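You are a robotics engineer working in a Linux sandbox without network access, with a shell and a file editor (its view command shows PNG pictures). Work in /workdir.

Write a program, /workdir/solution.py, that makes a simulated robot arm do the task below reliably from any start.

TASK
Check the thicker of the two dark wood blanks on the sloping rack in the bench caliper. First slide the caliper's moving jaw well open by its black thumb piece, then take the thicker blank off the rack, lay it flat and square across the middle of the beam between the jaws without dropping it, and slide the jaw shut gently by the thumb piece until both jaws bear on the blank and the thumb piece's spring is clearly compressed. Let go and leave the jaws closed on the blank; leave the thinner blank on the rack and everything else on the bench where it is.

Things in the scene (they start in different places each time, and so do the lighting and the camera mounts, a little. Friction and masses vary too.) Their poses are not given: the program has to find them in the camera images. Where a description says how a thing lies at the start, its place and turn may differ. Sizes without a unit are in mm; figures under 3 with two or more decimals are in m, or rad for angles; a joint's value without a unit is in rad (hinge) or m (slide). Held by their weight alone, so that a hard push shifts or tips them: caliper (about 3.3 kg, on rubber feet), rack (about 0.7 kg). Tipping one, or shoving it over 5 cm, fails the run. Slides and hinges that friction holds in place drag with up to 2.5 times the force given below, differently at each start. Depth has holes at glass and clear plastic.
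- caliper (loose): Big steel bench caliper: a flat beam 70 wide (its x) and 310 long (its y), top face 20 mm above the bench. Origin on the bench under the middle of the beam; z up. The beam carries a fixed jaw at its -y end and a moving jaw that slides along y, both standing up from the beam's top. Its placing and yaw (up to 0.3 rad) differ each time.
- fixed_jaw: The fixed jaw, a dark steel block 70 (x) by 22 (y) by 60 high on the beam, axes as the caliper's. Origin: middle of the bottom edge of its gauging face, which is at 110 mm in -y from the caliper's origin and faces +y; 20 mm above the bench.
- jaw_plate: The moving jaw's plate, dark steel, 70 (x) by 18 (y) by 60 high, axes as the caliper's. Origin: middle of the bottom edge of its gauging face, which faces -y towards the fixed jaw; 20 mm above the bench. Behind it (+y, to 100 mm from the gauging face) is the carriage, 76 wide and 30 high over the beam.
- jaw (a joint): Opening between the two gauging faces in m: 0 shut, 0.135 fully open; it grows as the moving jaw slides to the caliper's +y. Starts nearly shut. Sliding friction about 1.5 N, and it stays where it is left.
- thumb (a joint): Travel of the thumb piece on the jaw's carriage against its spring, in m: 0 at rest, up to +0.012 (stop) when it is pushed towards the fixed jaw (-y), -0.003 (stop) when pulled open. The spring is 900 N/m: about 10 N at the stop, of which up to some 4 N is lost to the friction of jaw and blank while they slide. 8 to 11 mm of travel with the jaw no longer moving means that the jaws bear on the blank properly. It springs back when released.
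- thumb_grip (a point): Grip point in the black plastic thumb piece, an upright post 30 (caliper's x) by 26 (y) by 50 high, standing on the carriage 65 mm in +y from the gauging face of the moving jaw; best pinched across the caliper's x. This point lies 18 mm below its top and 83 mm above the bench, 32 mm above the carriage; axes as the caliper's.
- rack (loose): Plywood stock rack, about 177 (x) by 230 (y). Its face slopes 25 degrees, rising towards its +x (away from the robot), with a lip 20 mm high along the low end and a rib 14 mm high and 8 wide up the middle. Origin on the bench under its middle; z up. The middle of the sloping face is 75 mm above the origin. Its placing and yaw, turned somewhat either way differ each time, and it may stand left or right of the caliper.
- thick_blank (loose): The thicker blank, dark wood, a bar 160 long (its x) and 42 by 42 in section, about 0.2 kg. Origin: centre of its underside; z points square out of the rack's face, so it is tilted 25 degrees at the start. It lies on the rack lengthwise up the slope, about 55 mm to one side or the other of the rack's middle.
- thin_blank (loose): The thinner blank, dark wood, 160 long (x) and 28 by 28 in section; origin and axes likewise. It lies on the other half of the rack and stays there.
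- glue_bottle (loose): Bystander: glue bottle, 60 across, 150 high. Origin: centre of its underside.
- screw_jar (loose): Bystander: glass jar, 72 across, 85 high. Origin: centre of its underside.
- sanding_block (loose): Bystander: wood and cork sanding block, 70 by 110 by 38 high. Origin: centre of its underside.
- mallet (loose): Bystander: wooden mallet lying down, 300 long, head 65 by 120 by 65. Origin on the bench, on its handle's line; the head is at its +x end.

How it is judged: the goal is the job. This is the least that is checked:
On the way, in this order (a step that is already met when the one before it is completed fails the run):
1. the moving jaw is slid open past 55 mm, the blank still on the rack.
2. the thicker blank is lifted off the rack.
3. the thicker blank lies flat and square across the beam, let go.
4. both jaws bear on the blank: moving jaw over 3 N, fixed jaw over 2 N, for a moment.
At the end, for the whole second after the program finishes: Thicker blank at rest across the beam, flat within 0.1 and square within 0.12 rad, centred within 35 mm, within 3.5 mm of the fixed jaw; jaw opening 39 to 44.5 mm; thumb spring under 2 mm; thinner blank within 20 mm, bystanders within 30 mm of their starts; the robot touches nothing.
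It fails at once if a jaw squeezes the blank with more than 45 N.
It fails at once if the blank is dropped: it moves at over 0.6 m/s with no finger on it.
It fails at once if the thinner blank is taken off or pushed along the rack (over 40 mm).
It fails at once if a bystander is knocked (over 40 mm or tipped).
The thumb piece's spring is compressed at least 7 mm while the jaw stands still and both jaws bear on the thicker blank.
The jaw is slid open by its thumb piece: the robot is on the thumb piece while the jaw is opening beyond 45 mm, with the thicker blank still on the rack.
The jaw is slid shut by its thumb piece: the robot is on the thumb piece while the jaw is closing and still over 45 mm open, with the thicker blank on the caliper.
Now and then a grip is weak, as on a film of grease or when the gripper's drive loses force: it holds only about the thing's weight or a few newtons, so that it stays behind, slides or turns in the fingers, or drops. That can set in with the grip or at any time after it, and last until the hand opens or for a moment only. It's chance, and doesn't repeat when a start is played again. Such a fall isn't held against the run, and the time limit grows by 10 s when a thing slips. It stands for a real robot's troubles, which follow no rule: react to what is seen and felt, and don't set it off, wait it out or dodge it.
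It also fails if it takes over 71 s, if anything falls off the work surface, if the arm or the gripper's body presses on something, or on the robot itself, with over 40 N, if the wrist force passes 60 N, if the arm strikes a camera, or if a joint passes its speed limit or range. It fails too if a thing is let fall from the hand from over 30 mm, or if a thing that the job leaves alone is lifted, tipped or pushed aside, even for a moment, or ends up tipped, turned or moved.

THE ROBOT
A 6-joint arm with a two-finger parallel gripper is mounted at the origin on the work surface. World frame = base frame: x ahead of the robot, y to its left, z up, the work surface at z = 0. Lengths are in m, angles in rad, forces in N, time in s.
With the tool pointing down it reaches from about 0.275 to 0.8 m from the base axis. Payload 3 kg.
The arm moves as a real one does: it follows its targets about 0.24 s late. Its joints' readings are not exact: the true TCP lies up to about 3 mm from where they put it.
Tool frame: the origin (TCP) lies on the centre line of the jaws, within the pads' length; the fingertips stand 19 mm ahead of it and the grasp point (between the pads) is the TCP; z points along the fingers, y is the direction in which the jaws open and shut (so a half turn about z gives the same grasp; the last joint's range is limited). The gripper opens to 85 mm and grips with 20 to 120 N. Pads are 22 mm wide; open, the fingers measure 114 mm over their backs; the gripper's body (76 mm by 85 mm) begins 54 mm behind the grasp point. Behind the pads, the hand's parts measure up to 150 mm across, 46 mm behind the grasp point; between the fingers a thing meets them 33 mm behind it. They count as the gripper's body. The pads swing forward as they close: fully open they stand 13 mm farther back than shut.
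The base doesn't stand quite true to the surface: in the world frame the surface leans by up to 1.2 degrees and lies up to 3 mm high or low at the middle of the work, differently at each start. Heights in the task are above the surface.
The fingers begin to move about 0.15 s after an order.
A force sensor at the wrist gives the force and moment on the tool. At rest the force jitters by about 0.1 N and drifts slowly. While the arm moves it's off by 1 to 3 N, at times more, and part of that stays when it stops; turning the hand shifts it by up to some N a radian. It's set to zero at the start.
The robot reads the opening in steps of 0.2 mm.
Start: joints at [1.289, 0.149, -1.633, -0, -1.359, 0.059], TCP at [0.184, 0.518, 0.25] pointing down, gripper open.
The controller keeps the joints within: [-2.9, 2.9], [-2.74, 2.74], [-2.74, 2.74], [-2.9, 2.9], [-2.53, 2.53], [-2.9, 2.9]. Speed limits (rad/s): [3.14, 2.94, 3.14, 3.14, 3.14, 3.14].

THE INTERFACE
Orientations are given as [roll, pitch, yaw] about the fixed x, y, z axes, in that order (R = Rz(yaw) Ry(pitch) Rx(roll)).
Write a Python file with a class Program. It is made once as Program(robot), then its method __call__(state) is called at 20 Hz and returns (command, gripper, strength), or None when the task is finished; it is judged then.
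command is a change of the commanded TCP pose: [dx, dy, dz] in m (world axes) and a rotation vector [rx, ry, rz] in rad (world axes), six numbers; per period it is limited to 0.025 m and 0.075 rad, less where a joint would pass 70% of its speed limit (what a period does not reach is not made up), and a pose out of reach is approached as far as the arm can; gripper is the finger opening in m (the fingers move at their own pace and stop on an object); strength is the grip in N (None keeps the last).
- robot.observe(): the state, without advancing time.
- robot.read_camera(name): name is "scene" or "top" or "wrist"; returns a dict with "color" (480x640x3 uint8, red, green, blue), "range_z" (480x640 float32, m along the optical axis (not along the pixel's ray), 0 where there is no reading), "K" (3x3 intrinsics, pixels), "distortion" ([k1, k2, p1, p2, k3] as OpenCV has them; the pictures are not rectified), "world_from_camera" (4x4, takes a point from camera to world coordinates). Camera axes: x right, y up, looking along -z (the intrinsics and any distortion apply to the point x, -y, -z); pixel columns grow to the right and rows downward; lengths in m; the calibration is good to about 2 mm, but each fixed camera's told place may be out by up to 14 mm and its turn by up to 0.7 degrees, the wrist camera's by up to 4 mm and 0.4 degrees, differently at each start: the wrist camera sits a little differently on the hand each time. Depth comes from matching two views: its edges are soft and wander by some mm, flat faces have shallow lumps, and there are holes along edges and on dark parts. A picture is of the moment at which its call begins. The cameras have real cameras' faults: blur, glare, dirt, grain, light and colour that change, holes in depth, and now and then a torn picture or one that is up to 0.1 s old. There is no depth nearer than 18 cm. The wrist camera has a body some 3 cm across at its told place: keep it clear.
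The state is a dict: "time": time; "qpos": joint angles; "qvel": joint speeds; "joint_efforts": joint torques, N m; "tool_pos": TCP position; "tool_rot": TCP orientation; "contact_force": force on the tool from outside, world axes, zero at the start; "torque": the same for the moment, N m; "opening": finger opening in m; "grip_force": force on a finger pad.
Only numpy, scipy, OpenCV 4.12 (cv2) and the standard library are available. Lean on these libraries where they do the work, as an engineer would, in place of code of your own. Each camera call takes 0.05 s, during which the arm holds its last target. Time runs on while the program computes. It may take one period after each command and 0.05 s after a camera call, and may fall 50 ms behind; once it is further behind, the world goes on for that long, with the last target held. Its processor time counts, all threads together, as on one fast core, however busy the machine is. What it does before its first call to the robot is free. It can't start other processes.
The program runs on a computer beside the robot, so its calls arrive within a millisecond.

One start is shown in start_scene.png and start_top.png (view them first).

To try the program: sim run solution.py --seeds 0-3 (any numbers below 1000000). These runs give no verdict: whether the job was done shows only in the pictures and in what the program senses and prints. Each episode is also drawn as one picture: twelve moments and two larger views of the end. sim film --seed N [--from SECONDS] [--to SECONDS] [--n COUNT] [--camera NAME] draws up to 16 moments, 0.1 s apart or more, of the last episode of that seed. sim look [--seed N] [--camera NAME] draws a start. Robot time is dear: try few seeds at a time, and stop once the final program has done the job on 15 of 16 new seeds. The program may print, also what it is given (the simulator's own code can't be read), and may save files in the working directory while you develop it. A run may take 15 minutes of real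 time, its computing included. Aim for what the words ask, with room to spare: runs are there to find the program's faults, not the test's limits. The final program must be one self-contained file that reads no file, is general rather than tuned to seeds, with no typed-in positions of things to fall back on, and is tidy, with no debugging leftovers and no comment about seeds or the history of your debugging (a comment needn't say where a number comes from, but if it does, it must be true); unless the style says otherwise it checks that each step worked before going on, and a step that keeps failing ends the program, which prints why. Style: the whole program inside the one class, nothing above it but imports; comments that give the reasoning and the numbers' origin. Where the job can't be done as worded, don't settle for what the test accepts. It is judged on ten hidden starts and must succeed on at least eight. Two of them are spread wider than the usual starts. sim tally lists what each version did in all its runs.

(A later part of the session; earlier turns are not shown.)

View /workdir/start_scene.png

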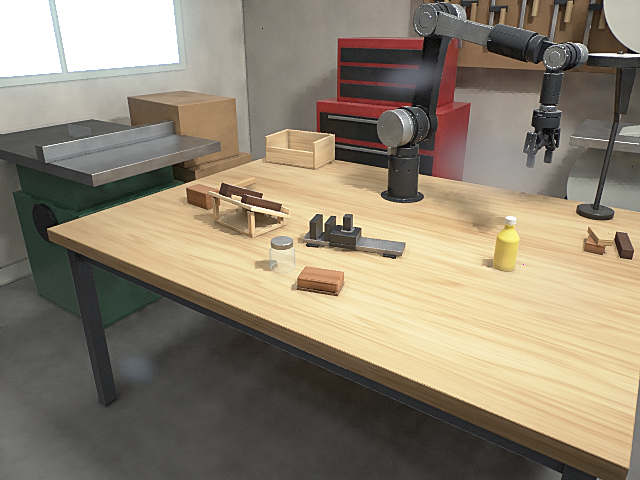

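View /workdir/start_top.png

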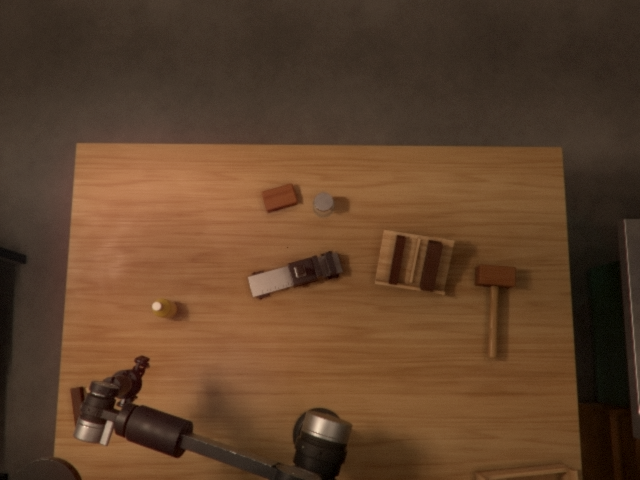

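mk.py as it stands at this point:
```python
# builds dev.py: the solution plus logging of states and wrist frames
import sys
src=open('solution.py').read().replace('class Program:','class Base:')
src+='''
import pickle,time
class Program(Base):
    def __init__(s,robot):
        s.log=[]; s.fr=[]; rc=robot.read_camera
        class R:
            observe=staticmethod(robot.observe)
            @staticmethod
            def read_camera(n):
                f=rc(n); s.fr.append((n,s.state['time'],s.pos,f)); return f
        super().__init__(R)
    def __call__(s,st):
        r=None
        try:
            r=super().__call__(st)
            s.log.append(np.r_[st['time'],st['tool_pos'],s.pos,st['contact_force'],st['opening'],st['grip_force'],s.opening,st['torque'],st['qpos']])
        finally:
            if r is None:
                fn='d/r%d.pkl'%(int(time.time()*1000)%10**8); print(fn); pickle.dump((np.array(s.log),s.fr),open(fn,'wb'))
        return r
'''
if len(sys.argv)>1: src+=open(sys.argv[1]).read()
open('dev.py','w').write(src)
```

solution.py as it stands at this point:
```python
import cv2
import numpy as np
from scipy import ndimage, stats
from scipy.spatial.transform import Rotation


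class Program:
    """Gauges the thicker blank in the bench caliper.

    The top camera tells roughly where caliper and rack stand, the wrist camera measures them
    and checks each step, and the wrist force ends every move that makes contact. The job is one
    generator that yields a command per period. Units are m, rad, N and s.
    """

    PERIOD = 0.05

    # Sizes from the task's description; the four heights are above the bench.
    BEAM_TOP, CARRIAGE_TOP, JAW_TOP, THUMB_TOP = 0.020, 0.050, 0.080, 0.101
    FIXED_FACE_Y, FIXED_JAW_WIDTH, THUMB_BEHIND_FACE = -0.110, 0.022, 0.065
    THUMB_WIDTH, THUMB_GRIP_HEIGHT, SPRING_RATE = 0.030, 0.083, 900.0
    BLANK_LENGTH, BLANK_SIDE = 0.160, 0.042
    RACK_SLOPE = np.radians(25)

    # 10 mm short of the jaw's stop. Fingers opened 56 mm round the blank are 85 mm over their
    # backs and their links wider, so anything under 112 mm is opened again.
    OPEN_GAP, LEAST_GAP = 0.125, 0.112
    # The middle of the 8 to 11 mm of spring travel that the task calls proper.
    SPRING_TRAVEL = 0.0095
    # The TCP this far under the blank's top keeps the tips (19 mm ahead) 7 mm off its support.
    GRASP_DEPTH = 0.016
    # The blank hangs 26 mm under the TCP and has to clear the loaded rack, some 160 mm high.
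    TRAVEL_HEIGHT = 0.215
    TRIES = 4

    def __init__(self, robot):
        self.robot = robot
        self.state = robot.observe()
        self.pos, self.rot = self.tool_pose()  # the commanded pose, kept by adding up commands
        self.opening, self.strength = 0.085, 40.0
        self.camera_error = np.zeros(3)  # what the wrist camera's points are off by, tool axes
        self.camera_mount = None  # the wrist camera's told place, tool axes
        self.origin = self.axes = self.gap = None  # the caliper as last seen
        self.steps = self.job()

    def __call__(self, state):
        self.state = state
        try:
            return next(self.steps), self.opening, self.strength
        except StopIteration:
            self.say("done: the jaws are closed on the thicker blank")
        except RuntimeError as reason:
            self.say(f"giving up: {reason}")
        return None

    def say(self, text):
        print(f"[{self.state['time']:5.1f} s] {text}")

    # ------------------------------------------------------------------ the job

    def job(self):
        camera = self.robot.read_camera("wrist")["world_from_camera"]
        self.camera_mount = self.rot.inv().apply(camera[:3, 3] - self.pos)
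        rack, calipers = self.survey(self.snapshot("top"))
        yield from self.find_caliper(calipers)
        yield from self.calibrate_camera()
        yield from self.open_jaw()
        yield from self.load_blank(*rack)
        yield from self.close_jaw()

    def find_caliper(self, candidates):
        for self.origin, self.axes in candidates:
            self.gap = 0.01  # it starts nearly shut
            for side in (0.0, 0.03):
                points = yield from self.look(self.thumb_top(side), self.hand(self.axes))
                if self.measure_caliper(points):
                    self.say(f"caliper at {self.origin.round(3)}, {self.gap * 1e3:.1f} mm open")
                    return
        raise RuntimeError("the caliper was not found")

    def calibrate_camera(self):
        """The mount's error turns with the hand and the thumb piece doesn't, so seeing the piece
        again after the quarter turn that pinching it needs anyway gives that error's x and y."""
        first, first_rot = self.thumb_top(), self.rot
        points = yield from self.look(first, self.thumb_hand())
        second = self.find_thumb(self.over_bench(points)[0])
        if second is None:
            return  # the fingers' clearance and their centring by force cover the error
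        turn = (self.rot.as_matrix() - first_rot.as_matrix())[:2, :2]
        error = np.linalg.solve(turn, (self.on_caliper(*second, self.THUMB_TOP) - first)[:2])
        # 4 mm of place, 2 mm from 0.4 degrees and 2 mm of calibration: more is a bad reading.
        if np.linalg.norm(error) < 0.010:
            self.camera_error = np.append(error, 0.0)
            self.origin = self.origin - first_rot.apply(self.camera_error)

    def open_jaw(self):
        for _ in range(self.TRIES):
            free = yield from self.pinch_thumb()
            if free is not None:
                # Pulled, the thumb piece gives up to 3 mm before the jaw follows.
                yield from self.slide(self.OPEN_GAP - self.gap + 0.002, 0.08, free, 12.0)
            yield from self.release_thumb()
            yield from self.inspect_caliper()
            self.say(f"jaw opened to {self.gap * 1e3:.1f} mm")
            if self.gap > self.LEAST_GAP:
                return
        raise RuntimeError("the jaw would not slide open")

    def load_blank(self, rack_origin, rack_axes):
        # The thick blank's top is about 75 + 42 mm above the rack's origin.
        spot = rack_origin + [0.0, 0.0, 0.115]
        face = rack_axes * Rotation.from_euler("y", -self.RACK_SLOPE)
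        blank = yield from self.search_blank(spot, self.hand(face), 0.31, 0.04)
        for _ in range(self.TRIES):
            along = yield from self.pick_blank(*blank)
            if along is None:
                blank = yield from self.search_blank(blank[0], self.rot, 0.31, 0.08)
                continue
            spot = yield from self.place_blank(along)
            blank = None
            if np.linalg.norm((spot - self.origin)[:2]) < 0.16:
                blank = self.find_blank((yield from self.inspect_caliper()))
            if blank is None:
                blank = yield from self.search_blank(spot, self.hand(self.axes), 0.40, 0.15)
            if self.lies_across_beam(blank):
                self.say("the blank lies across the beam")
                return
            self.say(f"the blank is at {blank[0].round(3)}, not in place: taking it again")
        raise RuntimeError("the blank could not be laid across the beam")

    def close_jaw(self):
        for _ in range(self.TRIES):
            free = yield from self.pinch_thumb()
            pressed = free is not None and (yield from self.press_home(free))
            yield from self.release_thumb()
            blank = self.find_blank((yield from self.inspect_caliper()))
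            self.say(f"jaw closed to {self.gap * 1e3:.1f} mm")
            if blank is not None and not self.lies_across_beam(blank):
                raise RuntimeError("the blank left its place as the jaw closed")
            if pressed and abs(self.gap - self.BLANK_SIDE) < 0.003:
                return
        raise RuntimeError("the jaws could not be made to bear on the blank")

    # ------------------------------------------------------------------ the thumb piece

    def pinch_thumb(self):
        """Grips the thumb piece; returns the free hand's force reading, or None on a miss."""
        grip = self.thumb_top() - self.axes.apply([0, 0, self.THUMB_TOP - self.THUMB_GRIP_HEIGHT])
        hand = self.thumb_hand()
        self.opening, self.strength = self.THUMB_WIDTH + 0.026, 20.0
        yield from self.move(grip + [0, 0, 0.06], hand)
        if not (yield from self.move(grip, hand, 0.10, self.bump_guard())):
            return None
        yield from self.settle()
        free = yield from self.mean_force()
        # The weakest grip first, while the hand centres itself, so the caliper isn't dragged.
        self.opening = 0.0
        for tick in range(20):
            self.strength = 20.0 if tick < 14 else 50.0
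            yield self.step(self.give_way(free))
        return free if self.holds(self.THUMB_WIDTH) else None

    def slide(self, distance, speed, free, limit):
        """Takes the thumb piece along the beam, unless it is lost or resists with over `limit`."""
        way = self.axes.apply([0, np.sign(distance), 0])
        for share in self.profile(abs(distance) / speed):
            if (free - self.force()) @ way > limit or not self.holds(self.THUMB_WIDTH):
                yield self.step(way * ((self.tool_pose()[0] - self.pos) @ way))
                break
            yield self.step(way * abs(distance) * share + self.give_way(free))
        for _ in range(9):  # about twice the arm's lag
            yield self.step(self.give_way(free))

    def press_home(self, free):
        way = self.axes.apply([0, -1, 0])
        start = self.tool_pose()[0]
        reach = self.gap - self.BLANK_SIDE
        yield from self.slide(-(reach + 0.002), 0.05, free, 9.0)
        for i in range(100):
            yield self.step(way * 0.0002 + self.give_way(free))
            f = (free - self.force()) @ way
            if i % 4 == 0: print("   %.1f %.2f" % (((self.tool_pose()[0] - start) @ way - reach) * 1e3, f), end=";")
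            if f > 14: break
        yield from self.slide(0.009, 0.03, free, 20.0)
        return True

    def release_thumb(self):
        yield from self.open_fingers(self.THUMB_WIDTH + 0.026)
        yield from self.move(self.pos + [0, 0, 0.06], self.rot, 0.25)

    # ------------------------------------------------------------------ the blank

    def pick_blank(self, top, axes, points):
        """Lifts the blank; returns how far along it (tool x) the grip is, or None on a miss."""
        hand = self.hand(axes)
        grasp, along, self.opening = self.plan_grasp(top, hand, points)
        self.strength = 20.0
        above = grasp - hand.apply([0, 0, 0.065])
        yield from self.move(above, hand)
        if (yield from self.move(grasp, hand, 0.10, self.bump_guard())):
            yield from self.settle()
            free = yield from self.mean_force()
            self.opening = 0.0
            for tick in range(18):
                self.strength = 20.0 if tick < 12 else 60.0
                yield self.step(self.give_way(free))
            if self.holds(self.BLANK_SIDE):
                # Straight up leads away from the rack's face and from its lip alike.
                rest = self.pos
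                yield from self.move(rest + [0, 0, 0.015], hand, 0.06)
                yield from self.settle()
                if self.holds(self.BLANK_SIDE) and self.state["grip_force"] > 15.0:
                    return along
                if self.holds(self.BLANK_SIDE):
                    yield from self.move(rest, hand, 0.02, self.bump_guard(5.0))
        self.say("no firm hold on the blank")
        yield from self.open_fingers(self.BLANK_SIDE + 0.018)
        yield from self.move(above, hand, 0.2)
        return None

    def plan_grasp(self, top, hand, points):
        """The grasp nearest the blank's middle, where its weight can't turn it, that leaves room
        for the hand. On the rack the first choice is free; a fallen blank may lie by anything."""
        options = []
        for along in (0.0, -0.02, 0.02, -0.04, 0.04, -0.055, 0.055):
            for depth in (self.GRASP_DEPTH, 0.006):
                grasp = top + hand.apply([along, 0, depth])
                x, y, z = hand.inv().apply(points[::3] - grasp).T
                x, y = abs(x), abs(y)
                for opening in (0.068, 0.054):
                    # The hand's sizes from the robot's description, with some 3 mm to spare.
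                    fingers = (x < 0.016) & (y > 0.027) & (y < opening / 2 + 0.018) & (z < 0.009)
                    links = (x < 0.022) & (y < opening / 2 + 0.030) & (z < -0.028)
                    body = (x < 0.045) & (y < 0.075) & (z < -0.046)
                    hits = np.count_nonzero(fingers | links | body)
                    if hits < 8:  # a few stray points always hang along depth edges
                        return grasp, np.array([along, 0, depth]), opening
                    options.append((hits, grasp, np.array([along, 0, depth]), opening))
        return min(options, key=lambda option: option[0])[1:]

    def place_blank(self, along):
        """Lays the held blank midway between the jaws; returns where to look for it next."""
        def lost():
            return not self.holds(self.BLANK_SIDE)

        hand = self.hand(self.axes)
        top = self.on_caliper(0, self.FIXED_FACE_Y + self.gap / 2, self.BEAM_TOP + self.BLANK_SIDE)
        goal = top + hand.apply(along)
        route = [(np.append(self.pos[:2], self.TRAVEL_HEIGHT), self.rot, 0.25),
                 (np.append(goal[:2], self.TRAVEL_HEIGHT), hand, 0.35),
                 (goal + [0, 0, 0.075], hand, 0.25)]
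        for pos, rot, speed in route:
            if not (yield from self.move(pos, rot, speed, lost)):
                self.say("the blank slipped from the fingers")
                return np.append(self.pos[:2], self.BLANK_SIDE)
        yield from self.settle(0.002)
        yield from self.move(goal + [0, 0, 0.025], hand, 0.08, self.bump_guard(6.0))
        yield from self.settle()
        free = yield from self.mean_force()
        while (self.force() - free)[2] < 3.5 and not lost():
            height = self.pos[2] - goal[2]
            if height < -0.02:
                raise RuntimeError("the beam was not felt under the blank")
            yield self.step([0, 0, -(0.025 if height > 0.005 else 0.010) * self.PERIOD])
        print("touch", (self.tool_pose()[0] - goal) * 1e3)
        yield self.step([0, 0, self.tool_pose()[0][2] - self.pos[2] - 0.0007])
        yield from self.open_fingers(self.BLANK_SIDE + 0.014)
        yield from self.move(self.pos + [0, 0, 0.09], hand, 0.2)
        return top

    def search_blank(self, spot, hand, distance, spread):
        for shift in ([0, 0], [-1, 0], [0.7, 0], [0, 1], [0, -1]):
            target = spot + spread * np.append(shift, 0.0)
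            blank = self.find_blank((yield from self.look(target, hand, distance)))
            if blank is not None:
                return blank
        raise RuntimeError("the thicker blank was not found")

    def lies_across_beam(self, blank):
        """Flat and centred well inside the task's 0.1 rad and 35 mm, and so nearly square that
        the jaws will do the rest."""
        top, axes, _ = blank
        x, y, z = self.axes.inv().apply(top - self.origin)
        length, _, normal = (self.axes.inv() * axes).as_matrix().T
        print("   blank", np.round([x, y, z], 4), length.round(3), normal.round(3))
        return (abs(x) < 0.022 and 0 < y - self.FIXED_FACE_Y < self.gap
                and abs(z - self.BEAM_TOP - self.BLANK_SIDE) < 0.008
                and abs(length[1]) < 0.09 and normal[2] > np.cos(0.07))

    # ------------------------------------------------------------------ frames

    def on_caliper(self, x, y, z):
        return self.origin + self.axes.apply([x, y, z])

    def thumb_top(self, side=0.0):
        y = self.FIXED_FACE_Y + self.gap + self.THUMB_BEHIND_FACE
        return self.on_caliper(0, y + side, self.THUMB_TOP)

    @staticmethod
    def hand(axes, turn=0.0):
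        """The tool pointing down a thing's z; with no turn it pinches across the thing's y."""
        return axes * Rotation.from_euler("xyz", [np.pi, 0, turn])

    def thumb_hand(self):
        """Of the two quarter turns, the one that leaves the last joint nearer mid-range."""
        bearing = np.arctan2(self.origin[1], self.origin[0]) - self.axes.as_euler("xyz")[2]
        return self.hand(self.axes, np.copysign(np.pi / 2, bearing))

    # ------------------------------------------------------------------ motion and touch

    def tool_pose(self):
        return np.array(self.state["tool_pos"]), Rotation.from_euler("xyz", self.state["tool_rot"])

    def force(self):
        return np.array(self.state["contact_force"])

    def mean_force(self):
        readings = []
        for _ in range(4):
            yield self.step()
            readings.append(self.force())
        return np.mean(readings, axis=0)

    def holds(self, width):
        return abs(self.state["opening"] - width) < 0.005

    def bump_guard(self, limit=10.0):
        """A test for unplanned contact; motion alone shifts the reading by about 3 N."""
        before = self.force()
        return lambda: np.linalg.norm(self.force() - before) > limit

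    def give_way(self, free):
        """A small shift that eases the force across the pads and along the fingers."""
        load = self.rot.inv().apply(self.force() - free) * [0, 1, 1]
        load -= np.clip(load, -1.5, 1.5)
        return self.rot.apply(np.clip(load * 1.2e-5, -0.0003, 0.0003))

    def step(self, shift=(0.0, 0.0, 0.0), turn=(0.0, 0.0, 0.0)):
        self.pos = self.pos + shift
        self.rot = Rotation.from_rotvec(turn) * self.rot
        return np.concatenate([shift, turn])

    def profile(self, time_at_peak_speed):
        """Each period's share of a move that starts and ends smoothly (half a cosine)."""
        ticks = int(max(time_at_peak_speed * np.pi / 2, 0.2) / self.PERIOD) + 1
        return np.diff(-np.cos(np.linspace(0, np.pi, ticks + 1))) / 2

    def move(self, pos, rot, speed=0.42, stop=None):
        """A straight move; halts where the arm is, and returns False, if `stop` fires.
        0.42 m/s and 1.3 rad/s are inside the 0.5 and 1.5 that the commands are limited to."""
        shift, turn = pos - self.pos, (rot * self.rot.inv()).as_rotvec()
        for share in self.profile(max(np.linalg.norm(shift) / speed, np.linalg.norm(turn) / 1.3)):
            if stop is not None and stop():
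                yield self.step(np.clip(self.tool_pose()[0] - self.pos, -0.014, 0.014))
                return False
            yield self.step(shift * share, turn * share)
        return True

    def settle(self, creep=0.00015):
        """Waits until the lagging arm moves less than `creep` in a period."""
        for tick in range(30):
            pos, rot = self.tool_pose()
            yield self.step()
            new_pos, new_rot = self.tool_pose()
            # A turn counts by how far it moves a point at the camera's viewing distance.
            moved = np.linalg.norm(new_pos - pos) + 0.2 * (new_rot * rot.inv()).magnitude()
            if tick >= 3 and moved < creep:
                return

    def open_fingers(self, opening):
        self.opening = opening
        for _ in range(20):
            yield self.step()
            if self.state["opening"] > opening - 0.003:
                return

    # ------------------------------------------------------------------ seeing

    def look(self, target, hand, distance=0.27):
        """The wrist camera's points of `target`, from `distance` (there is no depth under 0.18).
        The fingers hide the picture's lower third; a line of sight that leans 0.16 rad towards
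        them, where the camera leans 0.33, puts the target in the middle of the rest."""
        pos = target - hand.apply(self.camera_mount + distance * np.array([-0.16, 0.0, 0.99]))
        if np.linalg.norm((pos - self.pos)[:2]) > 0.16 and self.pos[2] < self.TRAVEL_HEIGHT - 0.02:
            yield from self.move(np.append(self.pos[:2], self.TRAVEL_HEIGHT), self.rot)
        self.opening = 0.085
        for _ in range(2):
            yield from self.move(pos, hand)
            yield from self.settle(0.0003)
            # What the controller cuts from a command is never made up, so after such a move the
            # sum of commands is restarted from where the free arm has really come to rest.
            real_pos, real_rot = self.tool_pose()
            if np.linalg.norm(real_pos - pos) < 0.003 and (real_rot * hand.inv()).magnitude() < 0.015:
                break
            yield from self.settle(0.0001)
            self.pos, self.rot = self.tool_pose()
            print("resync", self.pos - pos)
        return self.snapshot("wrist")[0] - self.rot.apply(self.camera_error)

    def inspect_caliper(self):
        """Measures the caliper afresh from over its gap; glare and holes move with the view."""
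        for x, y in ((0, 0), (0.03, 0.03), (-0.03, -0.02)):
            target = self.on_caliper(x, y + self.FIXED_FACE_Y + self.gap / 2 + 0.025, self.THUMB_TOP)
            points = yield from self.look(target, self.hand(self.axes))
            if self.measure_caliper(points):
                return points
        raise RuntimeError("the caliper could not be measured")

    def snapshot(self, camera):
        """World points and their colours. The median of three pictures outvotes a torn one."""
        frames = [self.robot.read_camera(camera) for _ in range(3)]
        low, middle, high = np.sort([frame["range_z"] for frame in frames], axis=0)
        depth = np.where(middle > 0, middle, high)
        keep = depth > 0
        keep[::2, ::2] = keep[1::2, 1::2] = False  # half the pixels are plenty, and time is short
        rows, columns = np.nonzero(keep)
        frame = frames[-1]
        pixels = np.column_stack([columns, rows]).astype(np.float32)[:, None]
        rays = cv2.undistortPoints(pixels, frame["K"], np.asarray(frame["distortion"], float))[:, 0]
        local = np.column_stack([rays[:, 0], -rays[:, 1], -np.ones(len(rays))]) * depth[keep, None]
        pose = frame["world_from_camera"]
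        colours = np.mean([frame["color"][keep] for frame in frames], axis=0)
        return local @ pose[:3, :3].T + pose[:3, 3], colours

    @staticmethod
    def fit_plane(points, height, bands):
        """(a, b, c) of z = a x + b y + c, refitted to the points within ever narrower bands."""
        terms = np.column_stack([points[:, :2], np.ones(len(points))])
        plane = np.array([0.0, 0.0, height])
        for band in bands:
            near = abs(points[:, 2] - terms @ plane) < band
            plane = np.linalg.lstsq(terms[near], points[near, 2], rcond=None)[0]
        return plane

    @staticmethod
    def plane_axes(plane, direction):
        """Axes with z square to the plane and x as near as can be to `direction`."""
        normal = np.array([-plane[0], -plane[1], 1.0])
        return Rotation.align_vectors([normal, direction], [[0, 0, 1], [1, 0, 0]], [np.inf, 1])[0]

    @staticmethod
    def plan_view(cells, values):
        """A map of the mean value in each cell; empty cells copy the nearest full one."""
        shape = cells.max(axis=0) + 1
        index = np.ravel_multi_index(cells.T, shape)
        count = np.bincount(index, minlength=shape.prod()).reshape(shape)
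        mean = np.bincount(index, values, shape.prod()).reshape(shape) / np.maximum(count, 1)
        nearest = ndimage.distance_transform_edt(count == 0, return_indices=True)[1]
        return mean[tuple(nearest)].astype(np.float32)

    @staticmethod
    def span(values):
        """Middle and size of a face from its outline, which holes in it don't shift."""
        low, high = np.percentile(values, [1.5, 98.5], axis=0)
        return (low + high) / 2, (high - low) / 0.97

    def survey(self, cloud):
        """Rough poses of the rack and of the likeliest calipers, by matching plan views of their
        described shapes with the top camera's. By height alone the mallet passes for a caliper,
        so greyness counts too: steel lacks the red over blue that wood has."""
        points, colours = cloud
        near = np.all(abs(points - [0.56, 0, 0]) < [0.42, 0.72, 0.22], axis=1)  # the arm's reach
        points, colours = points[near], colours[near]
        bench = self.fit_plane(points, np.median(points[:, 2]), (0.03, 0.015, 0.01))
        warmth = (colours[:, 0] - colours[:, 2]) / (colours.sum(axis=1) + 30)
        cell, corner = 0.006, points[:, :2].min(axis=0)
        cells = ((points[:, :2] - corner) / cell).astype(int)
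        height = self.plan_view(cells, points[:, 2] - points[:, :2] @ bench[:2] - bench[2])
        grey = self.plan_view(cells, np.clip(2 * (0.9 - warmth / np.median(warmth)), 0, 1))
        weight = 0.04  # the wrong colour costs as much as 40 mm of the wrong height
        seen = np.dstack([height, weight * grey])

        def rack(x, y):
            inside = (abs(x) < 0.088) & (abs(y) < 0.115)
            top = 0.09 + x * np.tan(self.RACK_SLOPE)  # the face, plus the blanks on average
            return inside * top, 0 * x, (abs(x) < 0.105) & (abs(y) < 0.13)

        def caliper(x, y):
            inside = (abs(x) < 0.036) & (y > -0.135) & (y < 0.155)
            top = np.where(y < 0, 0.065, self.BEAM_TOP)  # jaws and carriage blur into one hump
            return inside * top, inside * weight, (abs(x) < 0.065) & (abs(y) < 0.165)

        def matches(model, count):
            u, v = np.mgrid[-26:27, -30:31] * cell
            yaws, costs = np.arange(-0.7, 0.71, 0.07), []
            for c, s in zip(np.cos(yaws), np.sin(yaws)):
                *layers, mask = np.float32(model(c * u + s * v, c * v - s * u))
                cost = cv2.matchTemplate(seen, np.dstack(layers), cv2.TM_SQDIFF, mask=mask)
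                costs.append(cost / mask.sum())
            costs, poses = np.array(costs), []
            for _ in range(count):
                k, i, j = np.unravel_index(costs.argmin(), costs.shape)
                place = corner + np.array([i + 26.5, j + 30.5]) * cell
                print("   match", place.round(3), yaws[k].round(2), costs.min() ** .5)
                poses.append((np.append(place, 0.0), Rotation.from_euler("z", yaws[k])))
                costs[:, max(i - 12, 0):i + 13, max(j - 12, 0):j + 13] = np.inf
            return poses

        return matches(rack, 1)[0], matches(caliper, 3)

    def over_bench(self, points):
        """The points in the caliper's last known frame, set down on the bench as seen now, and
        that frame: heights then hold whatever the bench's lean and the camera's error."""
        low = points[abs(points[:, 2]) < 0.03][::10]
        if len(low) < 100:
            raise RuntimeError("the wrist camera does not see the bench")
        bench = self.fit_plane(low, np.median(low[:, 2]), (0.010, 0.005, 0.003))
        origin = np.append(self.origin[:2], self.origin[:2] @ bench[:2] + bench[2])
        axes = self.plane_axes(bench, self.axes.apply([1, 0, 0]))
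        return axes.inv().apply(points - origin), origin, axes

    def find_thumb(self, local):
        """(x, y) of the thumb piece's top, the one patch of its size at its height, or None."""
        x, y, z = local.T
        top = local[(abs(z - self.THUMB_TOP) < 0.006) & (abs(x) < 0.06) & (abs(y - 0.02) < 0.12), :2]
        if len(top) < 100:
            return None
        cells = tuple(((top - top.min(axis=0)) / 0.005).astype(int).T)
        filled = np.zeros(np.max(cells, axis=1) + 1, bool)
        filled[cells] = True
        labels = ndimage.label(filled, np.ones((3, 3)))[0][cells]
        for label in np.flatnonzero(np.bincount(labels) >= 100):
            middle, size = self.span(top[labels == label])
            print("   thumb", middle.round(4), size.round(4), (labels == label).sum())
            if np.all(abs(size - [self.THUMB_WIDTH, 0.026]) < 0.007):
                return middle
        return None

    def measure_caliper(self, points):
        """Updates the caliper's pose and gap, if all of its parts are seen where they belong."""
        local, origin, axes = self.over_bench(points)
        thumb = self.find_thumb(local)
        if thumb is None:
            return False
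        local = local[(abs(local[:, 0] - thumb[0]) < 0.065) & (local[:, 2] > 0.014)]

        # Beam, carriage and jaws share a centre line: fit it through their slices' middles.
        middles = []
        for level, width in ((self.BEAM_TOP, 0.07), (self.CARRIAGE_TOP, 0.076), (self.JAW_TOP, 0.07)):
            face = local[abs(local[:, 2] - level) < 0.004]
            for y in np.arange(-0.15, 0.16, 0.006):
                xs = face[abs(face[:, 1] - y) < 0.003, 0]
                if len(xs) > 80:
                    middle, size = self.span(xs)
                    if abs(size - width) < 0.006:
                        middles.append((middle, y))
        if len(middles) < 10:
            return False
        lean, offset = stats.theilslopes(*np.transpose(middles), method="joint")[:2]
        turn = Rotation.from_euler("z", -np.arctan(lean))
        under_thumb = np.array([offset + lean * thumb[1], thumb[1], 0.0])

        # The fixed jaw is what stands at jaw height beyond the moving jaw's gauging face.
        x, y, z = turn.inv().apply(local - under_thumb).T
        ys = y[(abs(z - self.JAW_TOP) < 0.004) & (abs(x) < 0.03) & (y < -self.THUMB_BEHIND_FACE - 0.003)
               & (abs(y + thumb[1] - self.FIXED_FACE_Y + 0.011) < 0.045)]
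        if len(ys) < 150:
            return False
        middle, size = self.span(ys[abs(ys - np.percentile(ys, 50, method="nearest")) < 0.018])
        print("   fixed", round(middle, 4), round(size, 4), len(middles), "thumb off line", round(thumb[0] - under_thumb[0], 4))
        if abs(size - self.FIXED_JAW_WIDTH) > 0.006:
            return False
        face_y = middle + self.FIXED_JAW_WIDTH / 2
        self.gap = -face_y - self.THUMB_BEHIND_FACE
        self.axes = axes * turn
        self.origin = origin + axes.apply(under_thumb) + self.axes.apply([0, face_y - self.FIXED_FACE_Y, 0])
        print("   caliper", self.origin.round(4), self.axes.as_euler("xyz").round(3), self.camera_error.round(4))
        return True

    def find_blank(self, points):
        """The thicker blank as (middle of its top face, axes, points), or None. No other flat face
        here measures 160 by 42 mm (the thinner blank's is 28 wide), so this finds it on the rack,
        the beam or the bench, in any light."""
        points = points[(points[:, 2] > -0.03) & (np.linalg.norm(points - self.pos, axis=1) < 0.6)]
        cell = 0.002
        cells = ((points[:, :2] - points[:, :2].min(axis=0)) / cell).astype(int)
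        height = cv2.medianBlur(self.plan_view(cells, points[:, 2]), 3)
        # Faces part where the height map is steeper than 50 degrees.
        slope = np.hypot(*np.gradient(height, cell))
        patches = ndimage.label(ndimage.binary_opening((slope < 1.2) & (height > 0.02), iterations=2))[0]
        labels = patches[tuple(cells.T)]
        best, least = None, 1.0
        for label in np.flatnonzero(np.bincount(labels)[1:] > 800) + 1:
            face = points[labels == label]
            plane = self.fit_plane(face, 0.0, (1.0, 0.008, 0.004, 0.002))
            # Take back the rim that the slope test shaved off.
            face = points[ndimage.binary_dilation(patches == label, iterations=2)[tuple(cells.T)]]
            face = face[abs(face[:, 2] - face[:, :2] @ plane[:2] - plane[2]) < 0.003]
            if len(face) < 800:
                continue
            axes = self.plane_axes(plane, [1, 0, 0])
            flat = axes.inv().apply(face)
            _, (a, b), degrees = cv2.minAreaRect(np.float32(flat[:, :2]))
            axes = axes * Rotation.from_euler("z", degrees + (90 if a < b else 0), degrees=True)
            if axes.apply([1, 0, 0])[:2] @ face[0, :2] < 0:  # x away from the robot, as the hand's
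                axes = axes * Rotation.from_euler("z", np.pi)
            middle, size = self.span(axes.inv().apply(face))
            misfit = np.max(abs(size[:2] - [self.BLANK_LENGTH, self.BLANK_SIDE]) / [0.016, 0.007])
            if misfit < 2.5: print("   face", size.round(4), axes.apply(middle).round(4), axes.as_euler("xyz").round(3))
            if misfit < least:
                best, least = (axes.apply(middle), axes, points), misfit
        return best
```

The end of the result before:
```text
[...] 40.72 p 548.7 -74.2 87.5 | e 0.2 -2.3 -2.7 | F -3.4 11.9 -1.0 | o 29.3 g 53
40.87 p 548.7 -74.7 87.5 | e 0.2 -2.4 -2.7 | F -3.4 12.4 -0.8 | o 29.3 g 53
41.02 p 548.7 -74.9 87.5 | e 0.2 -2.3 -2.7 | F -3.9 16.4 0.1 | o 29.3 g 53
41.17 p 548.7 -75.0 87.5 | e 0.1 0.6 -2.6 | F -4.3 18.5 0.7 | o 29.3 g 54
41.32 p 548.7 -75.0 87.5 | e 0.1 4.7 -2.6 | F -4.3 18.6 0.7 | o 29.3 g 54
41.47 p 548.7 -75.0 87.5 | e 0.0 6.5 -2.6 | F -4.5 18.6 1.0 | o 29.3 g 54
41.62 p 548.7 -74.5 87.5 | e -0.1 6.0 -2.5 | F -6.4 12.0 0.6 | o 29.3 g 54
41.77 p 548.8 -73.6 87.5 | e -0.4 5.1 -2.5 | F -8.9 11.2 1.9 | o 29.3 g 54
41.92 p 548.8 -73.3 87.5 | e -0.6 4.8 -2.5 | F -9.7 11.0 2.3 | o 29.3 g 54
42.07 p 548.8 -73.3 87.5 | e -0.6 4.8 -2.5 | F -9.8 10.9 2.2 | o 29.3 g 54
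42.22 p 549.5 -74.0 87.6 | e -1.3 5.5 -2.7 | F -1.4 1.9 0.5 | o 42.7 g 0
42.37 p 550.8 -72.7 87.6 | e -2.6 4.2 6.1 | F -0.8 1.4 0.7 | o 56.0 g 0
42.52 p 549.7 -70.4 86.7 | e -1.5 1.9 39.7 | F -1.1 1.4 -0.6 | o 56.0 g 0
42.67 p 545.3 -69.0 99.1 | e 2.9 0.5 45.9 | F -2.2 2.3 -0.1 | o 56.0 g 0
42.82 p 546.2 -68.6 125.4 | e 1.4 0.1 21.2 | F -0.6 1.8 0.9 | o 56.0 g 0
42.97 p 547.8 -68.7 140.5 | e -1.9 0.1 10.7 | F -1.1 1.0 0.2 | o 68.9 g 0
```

```bash
cd /workdir; cat > ed.py <<'E'
s=open('solution.py').read()
def rep(a,b):
    global s
    assert s.count(a)==1,(s.count(a),a); s=s.replace(a,b)
def between(a,b,new):
    global s
    i=s.index(a); j=s.index(b,i); s=s[:i]+new+s[j:]
def save(): open('solution.py','w').write(s)
E
cat > e1.py <<'E'
from ed import *
between("    # 10 mm short of","    TRIES",'''    # Letting go of the blank, the fingers' links were found to need some 115 mm between the
    # jaws' tops, so the jaw is opened to just short of its 135 mm stop.
    OPEN_GAP, LEAST_GAP = 0.130, 0.119
    # The middle of the 8 to 11 mm of spring travel that the task calls proper.
    SPRING_TRAVEL = 0.0095
    # With the TCP this far under the blank's top, the pads (to 19 mm ahead) cover its centre of
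    # mass and the links stay as high over the jaws as they can.
    GRASP_DEPTH = 0.014
    # The blank hangs 28 mm under the TCP and has to clear the loaded rack, some 160 mm high.
    TRAVEL_HEIGHT = 0.215
''')
between("                # Pulled, the thumb","            yield from self.release_thumb()",'''                # Pulled, the thumb piece gives up to 3 mm before the jaw follows.
                yield from self.slide(self.OPEN_GAP - self.gap + 0.003, 0.07, free)
                yield from self.settle()
''')
rep('''            along = yield from self.pick_blank(*blank)
            if along is None:
''','''            if self.gap < self.LEAST_GAP - 0.004:  # a falling blank may have knocked the jaw
                yield from self.open_jaw()
            hold = yield from self.pick_blank(*blank)
            if hold is None:
''')
rep("self.place_blank(along)","self.place_blank(hold)")
rep('''            if self.lies_across_beam(blank):
''','''            # Jaws 70 mm wide square up a 42 mm bar that lies a little askew as they close.
            if self.lies_across_beam(blank, 0.2):
''')
between("    def close_jaw","    # ------------------------------------------------------------------ the thumb",'''    def close_jaw(self):
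        for _ in range(self.TRIES):
            free = yield from self.pinch_thumb()
            loaded = None if free is None else (yield from self.press_home(free))
            # The reading just after letting go is a zero that the slide has not shifted.
            free = yield from self.release_thumb()
            travel = 0.0 if loaded is None else self.along_beam(loaded - free) / self.SPRING_RATE
            blank = self.find_blank((yield from self.inspect_caliper()))
            self.say(f"jaw closed to {self.gap * 1e3:.1f} mm, spring pressed {travel * 1e3:.1f} mm")
            # The camera's gap is good to some 2 mm; the spring is the finer test of contact.
            if travel > 0.0078 and abs(self.gap - self.BLANK_SIDE) < 0.004:
                if blank is not None and not self.lies_across_beam(blank, 0.08):
                    raise RuntimeError("the blank left its place as the jaw closed")
                return
        raise RuntimeError("the jaws could not be made to bear on the blank")

''')
between("        self.opening, self.strength = self.THUMB_WIDTH + 0.026","    def plan_grasp",'''        # The lightest grip is ample for a 9 N push, and binds hand and caliper least.
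        self.opening, self.strength = self.THUMB_WIDTH + 0.026, 20.0
        yield from self.move(grip + [0, 0, 0.06], hand)
        if not (yield from self.move(grip, hand, 0.10, self.bump_guard())):
            return None
        yield from self.settle()
        free = yield from self.mean_force()
        yield from self.close_fingers(free)
        return free if self.holds(self.THUMB_WIDTH) else None

    def slide(self, distance, speed, free):
        """Takes the thumb piece `distance` along the beam, unless it is lost or blocked.
        In contact the arm trails its target by several mm, so the measured travel is steered on:
        a gain of 2.2/s is calm with 0.24 s of lag. 9 N is twice the jaw's worst friction."""
        sign, start = np.sign(distance), self.tool_pose()[0]
        for tick in range(120):
            left = abs(distance) - sign * self.along_beam(self.tool_pose()[0] - start)
            blocked = sign * self.along_beam(free - self.force()) > 9.0
            if blocked or not self.holds(self.THUMB_WIDTH):
                yield self.halt()
                return
            if left < 0.003:  # what the lagging arm still makes up
                return
            yield self.nudge(sign * min(speed, 0.012 * (tick + 1), 0.006 + 2.2 * left), free)

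    def press_home(self, free):
        """Shuts the jaw and loads the spring; returns the force reading then, or None."""
        def spring():
            return self.along_beam(self.force() - free) / self.SPRING_RATE

        def past_contact():
            return self.along_beam(start - self.tool_pose()[0]) - (self.gap - self.BLANK_SIDE)

        start = self.tool_pose()[0]
        yield from self.slide(min(self.BLANK_SIDE - self.gap, 0.0) - 0.004, 0.05, free)
        # Force and travel vouch for each other: a shifted zero must not end the push early, and
        # 20 mm without the force (the spring has 12) means that the fingers are slipping.
        for _ in range(120):
            short = self.SPRING_TRAVEL - spring()
            if not self.holds(self.THUMB_WIDTH) or past_contact() > 0.020:
                return None
            if (short < 0.0004 and past_contact() > 0.008) or short < -0.003:
                break
            yield self.nudge(-np.clip(1.5 * short, 0.002, 0.008), free)
        yield from self.settle()
        loaded = yield from self.mean_force(10)
        print("   press %.1f %.1f" % (spring() * 1e3, past_contact() * 1e3))
        # Ease most of the way back, so that the piece doesn't snap free and jolt the jaw; not
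        # all the way, for a pull of 2 mm would start to open it.
        for _ in range(30):
            if spring() < 0.006:
                break
            yield self.nudge(0.012, free)
        return loaded

    def nudge(self, speed, free):
        return self.step(self.axes.apply([0, speed * self.PERIOD, 0]) + self.give_way(free))

    def release_thumb(self):
        """Lets go and rises clear; returns the force reading of the hand just freed."""
        yield from self.open_fingers(self.THUMB_WIDTH + 0.026)
        free = yield from self.mean_force()
        yield from self.move(self.pos + [0, 0, 0.06], self.rot, 0.2)
        return free

    # ------------------------------------------------------------------ the blank

    def pick_blank(self, top, axes, points):
        """Lifts the blank; returns the TCP's place from its top (tool axes), or None on a miss."""
        hand = self.hand(axes)
        hold, self.opening = self.plan_grasp(top, hand, points)
        grasp = top + hand.apply(hold)
        above = grasp - hand.apply([0, 0, 0.065])
        self.strength = 20.0
        yield from self.move(above, hand, 0.3)
        if (yield from self.move(grasp, hand, 0.10, self.bump_guard())):
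            yield from self.settle()
            free = yield from self.mean_force()
            yield from self.close_fingers(free)
            if self.holds(self.BLANK_SIDE):
                self.strength = 60.0  # thirty times its weight
                # Straight up leads away from the rack's face and from its lip alike. A pause at
                # 15 mm shows a weak grip while the blank can still be put back unharmed.
                rest = self.pos
                yield from self.move(rest + [0, 0, 0.015], hand, 0.06)
                yield from self.settle()
                print("   lift", (self.force() - free).round(1), self.state["grip_force"], hold)
                if self.holds(self.BLANK_SIDE) and self.state["grip_force"] > 15.0:
                    return hold
                if self.holds(self.BLANK_SIDE):
                    yield from self.move(rest, hand, 0.02, self.bump_guard(5.0))
        self.say("no firm hold on the blank")
        yield from self.open_fingers(self.BLANK_SIDE + 0.012)
        yield from self.move(above, hand, 0.15)
        return None

''')
between("        options = []","    def search_blank",'''        local = hand.inv().apply(points[::3] - top)
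        local = local[np.linalg.norm(local, axis=1) < 0.22]
        options = []
        for along, depth, opening in product((0.0, -0.02, 0.02, -0.04, 0.04, -0.055, 0.055),
                                             (self.GRASP_DEPTH, 0.005), (0.068, 0.054)):
            hold = np.array([along, 0.0, depth])
            x, y, z = (local - hold).T
            x, y = abs(x), abs(y)
            # The hand's shape, with a few mm to spare.
            fingers = (x < 0.016) & (y > 0.027) & (y < opening / 2 + 0.018) & (z < 0.009)
            links = (x < 0.022) & (y < opening / 2 + 0.032) & (z < -0.028)
            body = (x < 0.045) & (y < 0.075) & (z < -0.046)
            camera = np.linalg.norm(local - hold - self.camera_mount, axis=1) < 0.035
            # Up to 20 points count as none: strays always hang along the blank's depth edges.
            hits = max(np.count_nonzero(fingers | links | body | camera), 20)
            options.append((hits, hold, opening))
        print("   hits", [o[0] for o in options[:6]])
        return min(options, key=lambda option: option[0])[1:]

    def place_blank(self, hold):
        """Lays the held blank midway between the jaws; returns where to look for it next."""
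        def lost():
            return not self.holds(self.BLANK_SIDE)

        hand = self.hand(self.axes)
        top = self.on_caliper(0, self.FIXED_FACE_Y + self.gap / 2, self.BEAM_TOP + self.BLANK_SIDE)
        goal = top + hand.apply(hold)
        route = [(np.append(self.pos[:2], self.TRAVEL_HEIGHT), self.rot, 0.2),
                 (np.append(goal[:2], self.TRAVEL_HEIGHT), hand, 0.35),
                 (goal + [0, 0, 0.08], hand, 0.2)]  # the blank 20 mm over the jaws
        for pos, rot, speed in route:
            if not (yield from self.move(pos, rot, speed, lost)):
                self.say("the blank slipped from the fingers")
                return np.append(self.tool_pose()[0][:2], self.BLANK_SIDE)
        yield from self.settle(0.001)
        free = self.force()
        if (yield from self.move(goal + [0, 0, 0.025], hand, 0.07, self.bump_guard(6.0))):
            yield from self.settle()
            reading = yield from self.mean_force()
            if abs(reading - free)[2] < 3.0:  # still hanging free, so this is the fresher zero
                free = reading
        while not lost():
            height, push = self.tool_pose()[0][2] - goal[2], (self.force() - free)[2]
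            # 3.5 N is more than its weight. A blank that touches early has slid or turned in the
            # fingers: with the grip eased, a firmer push seats it flat before it is let go.
            if push > (3.5 if height < 0.007 else 14.0):
                break
            if push > 3.5:
                self.strength = 20.0
            if self.pos[2] < goal[2] - 0.025:
                raise RuntimeError("the beam was not felt under the blank")
            yield self.step([0, 0, -(0.022 if height > 0.012 and push < 3.5 else 0.009) * self.PERIOD])
        print("   touch", ((self.tool_pose()[0] - goal) * 1e3).round(1), lost())
        yield self.halt()
        yield from self.open_fingers(self.BLANK_SIDE + 0.010)
        yield from self.move(self.pos + [0, 0, 0.09], hand, 0.13)
        return top

''')
between("    def lies_across_beam","        top, axes, _",'''    def lies_across_beam(self, blank, skew):
        """Between the jaws, flat and centred inside the task's 0.1 rad and 35 mm."""
''')
rep("abs(x) < 0.022 and 0 <","abs(x) < 0.026 and 0 <")
rep("abs(length[1]) < 0.09","abs(length[1]) < skew")
rep('''    def thumb_top(self''','''    def along_beam(self, vector):
        return vector @ self.axes.apply([0, 1, 0])

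    def thumb_top(self''')
rep('''mean_force(self):
        readings = []
        for _ in range(4):''','''mean_force(self, ticks=4):
        readings = []
        for _ in range(ticks):''')
rep('''        load -= np.clip(load, -1.5, 1.5)
        return self.rot.apply(np.clip(load * 1.2e-5, -0.0003, 0.0003))''','''        load -= np.clip(load, -3.0, 3.0)  # the sensor's error in motion
        # A low gain (0.14 mm/s for each N), since the contact is stiff and the arm lags.
        return self.rot.apply(load * 0.00014 * self.PERIOD)''')
rep('''                yield self.step(np.clip(self.tool_pose()[0] - self.pos, -0.014, 0.014))
''','''                yield self.halt()
''')
rep('''    def profile(self''','''    def halt(self):
        """Takes the target back to the lagging arm, as far as one command (25 mm) can."""
        return self.step(np.clip(self.tool_pose()[0] - self.pos, -0.014, 0.014))

    def profile(self''')
rep('''    def open_fingers''','''    def close_fingers(self, free):
        """0.7 s covers the fingers' delay and travel; the hand gives way if it is off centre."""
        self.opening = 0.0
        for _ in range(14):
            yield self.step(self.give_way(free))

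    def open_fingers''')
between("            if misfit < 2.5","        return best",'''            if misfit >= least or axes.apply(middle)[2] < self.origin[2] + 0.03:
                continue
            # The strip of rack beside a blank can have the same size, but it slopes and has a
            # wall along all of one side; the jaws wall in only 70 mm of a blank.
            x, y, z = (axes.inv().apply(points[::3]) - middle).T
            wall = x[(abs(x) < 0.08) & (abs(y) < 0.055) & (z > 0.008)]
            walled = len(np.unique(np.floor(wall / 0.01))) > 11
            print("   face", size.round(4), axes.apply(middle).round(4), axes.as_euler("xyz").round(3), walled)
            if not (walled and np.hypot(*plane[:2]) > np.tan(self.RACK_SLOPE / 2)):
                best, least = (axes.apply(middle), axes, points), misfit
''')
rep("import cv2\n","from itertools import product\n\nimport cv2\n")
save()
E
python3 e1.py
python3 - <<'E'
s=open('/workdir/mk.py').read()
s=s.replace("            if r is None:\n","""            if r is None:
                L=np.array(s.log); F=np.linalg.norm(L[:,7:10],axis=1); print('Fmax/2s',[int(F[(L[:,0]>=t)&(L[:,0]<t+2)].max(initial=0)) for t in range(0,int(L[-1,0]),2)])
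""")
open('/workdir/mk.py','w').write(s)
E
python3 mk.py; sim run dev.py --seeds 0-3 | grep -v -e match -e '  thumb' -e fixed
```

```text
seed 0: ran (48.49 s, 0.34 s of it while the program computed)
  peaks (forces smoothed over 0.04 s; joint_speed as a share of its limit): {'wrist_N': 31.83, 'joint_speed': 0.46}
  printed:
       caliper [ 0.6076 -0.2477  0.0016] [ 0.022 -0.001 -0.283] [0. 0. 0.]
    [  4.2 s] caliper at [ 0.608 -0.248  0.002], 9.0 mm open
       caliper [ 0.6088 -0.2479  0.002 ] [ 0.021 -0.001 -0.287] [-0.0016 -0.0003  0.    ]
    [ 16.4 s] jaw opened to 132.7 mm
       face [0.1564 0.0415 0.0028] [0.542  0.2881 0.1201] [ 0.024 -0.437  0.126] False
       hits [20, 20, 20, 20, 20, 20]
       lift [-0.   0.  -1.7] 60.66382169723511 [0.    0.    0.014]
       touch [0.2 0.2 1.1] False
       caliper [ 0.609  -0.2479  0.0015] [ 0.022 -0.001 -0.287] [-0.0016 -0.0003  0.    ]
       face [0.1565 0.0414 0.0029] [ 0.5973 -0.2891  0.0628] [ 0.019 -0.001 -0.283] False
       blank [ 0.0005 -0.0414  0.0622] [ 1.     0.004 -0.   ] [0.    0.003 1.   ]
    [ 33.9 s] the blank lies across the beam
       press 9.6 10.7
       caliper [ 0.609  -0.2481  0.0014] [ 0.022 -0.001 -0.283] [-0.0016 -0.0003  0.    ]
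       face [0.1565 0.0418 0.0035] [ 0.584  -0.3357  0.0619] [ 0.023 -0.001 -0.296] False
    [ 47.0 s] jaw closed to 41.8 mm, spring pressed 9.4 mm
       blank [ 0.0005 -0.0897  0.0624] [ 1.    -0.013  0.   ] [-0.    -0.001  1.   ]
    [ 47.0 s] done: the jaws are closed on the thicker blank
    Fmax/2s [2, 3, 3, 3, 28, 31, 15, 3, 3, 2, 2, 5, 3, 3, 2, 10, 3, 4, 3, 17, 18, 10, 3]
    d/r14734989.pkl
seed 1: ran (45.62 s, 0.37 s of it while the program computed)
  peaks (forces smoothed over 0.04 s; joint_speed as a share of its limit): {'wrist_N': 33.67, 'joint_speed': 0.47}
  printed:
       caliper [0.5417 0.0973 0.0031] [0.011 0.013 0.275] [0. 0. 0.]
    [  3.0 s] caliper at [0.542 0.097 0.003], 15.3 mm open
       caliper [0.543  0.0932 0.0035] [0.01  0.012 0.272] [-0.0004 -0.0036  0.    ]
    [ 15.1 s] jaw opened to 132.2 mm
       face [0.1558 0.0398 0.0034] [ 0.6139 -0.3184  0.1151] [ 0.006 -0.426 -0.052] False
       hits [20, 20, 20, 20, 20, 20]
       lift [-0.   0.1 -2.5] 61.34946584701538 [0.    0.    0.014]
       touch [ 0.1  0.2 -0.2] False
       caliper [0.543  0.0941 0.0033] [0.011 0.012 0.273] [-0.0004 -0.0036  0.    ]
       face [0.1552 0.0403 0.003 ] [0.5542 0.0521 0.0645] [0.01  0.012 0.281] False
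       blank [-0.0013 -0.0428  0.0616] [1.    0.008 0.001] [-0.001  0.001  1.   ]
    [ 30.9 s] the blank lies across the beam
       press 9.5 12.9
       caliper [0.5426 0.0941 0.0032] [0.011 0.012 0.275] [-0.0004 -0.0036  0.    ]
       face [0.1547 0.0407 0.0038] [0.5671 0.0066 0.064 ] [0.017 0.011 0.264] False
    [ 44.1 s] jaw closed to 40.8 mm, spring pressed 9.5 mm
       blank [-0.0009 -0.0902  0.0618] [ 1.    -0.011  0.002] [-0.002 -0.007  1.   ]
    [ 44.1 s] done: the jaws are closed on the thicker blank
    Fmax/2s [3, 2, 2, 3, 34, 15, 2, 2, 3, 4, 7, 4, 3, 2, 16, 1, 3, 24, 27, 11, 11, 2]
    d/r14733708.pkl
seed 2: ran (48.8 s, 0.4 s of it while the program computed)
  peaks (forces smoothed over 0.04 s; joint_speed as a share of its limit): {'wrist_N': 32.12, 'joint_speed': 0.46}
  printed:
       caliper [ 0.6338 -0.2234 -0.0029] [ 0.016 -0.006 -0.24 ] [0. 0. 0.]
    [  4.1 s] caliper at [ 0.634 -0.223 -0.003], 20.1 mm open
       caliper [ 0.6354 -0.2229 -0.0028] [ 0.016 -0.006 -0.245] [-0.0018  0.0014  0.    ]
    [ 16.1 s] jaw opened to 133.1 mm
       face [0.1554 0.0403 0.0032] [0.5805 0.2391 0.1142] [ 0.018 -0.436 -0.174] False
       hits [20, 20, 20, 20, 20, 20]
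       lift [-0.   0.1 -2.5] 61.45332098007202 [0.    0.    0.014]
       touch [ 0.1  0.  -0.1] False
       caliper [ 0.6357 -0.2223 -0.0028] [ 0.016 -0.006 -0.244] [-0.0018  0.0014  0.    ]
       face [0.1555 0.04   0.0029] [ 0.6266 -0.2642  0.0583] [ 0.014 -0.006 -0.241] False
       blank [ 0.0017 -0.0419  0.0618] [ 1.     0.003 -0.   ] [0.    0.003 1.   ]
    [ 33.9 s] the blank lies across the beam
       press 9.4 11.9
       caliper [ 0.6357 -0.2223 -0.0029] [ 0.016 -0.006 -0.244] [-0.0018  0.0014  0.    ]
       face [0.1548 0.0422 0.0034] [ 0.6148 -0.3106  0.0576] [ 0.02  -0.006 -0.265] False
    [ 47.3 s] jaw closed to 41.7 mm, spring pressed 9.6 mm
       blank [ 0.0014 -0.0897  0.062 ] [ 1.    -0.021  0.001] [-0.001 -0.004  1.   ]
    [ 47.3 s] done: the jaws are closed on the thicker blank
    Fmax/2s [2, 2, 2, 2, 25, 33, 18, 2, 2, 2, 1, 4, 3, 4, 2, 9, 1, 2, 10, 16, 13, 9, 2, 2]
    d/r14736738.pkl
seed 3: ran (43.39 s, 0.34 s of it while the program computed)
  peaks (forces smoothed over 0.04 s; joint_speed as a share of its limit): {'wrist_N': 32.33, 'joint_speed': 0.41}
  printed:
       caliper [0.5856 0.1326 0.0019] [ 0.015 -0.022  0.054] [0. 0. 0.]
    [  3.0 s] caliper at [0.586 0.133 0.002], 28.0 mm open
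       caliper [0.5843 0.1321 0.0021] [ 0.015 -0.023  0.052] [ 0.0011 -0.0004  0.    ]
    [ 14.3 s] jaw opened to 132.6 mm
       face [0.1552 0.0413 0.0029] [ 0.548  -0.1137  0.1131] [ 0.005 -0.462 -0.015] False
       hits [20, 20, 20, 20, 20, 20]
       lift [-0.2  0.  -2.5] 24.960903525352478 [0.    0.    0.014]
       touch [0.1 0.5 3.3] False
       caliper [0.5846 0.1329 0.0017] [ 0.015 -0.022  0.05 ] [ 0.0011 -0.0004  0.    ]
       face [0.1552 0.0403 0.0029] [0.5822 0.0905 0.0629] [ 0.011 -0.023  0.054] False
       blank [-0.0031 -0.0414  0.0619] [1.    0.005 0.   ] [-0.     0.004  1.   ]
    [ 28.9 s] the blank lies across the beam
       press 9.5 12.2
       caliper [0.5842 0.1329 0.0015] [ 0.015 -0.022  0.052] [ 0.0011 -0.0004  0.    ]
       face [0.156  0.0411 0.0035] [0.5843 0.0416 0.0622] [ 0.018 -0.021  0.043] False
    [ 41.9 s] jaw closed to 41.2 mm, spring pressed 9.5 mm
       blank [-0.0034 -0.0903  0.0621] [ 1.    -0.009 -0.001] [ 0.    -0.003  1.   ]
    [ 41.9 s] done: the jaws are closed on the thicker blank
    Fmax/2s [2, 1, 1, 2, 17, 9, 1, 2, 2, 3, 3, 3, 2, 11, 2, 1, 34, 25, 10, 12, 1]
    d/r14734083.pkl
seed 0 drawn, picture: /workdir/pics/film_15_0.png
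seed 1 drawn, picture: /workdir/pics/film_15_1.png
seed 2 drawn, picture: /workdir/pics/film_15_2.png
seed 3 drawn, picture: /workdir/pics/film_15_3.png
4 run
```

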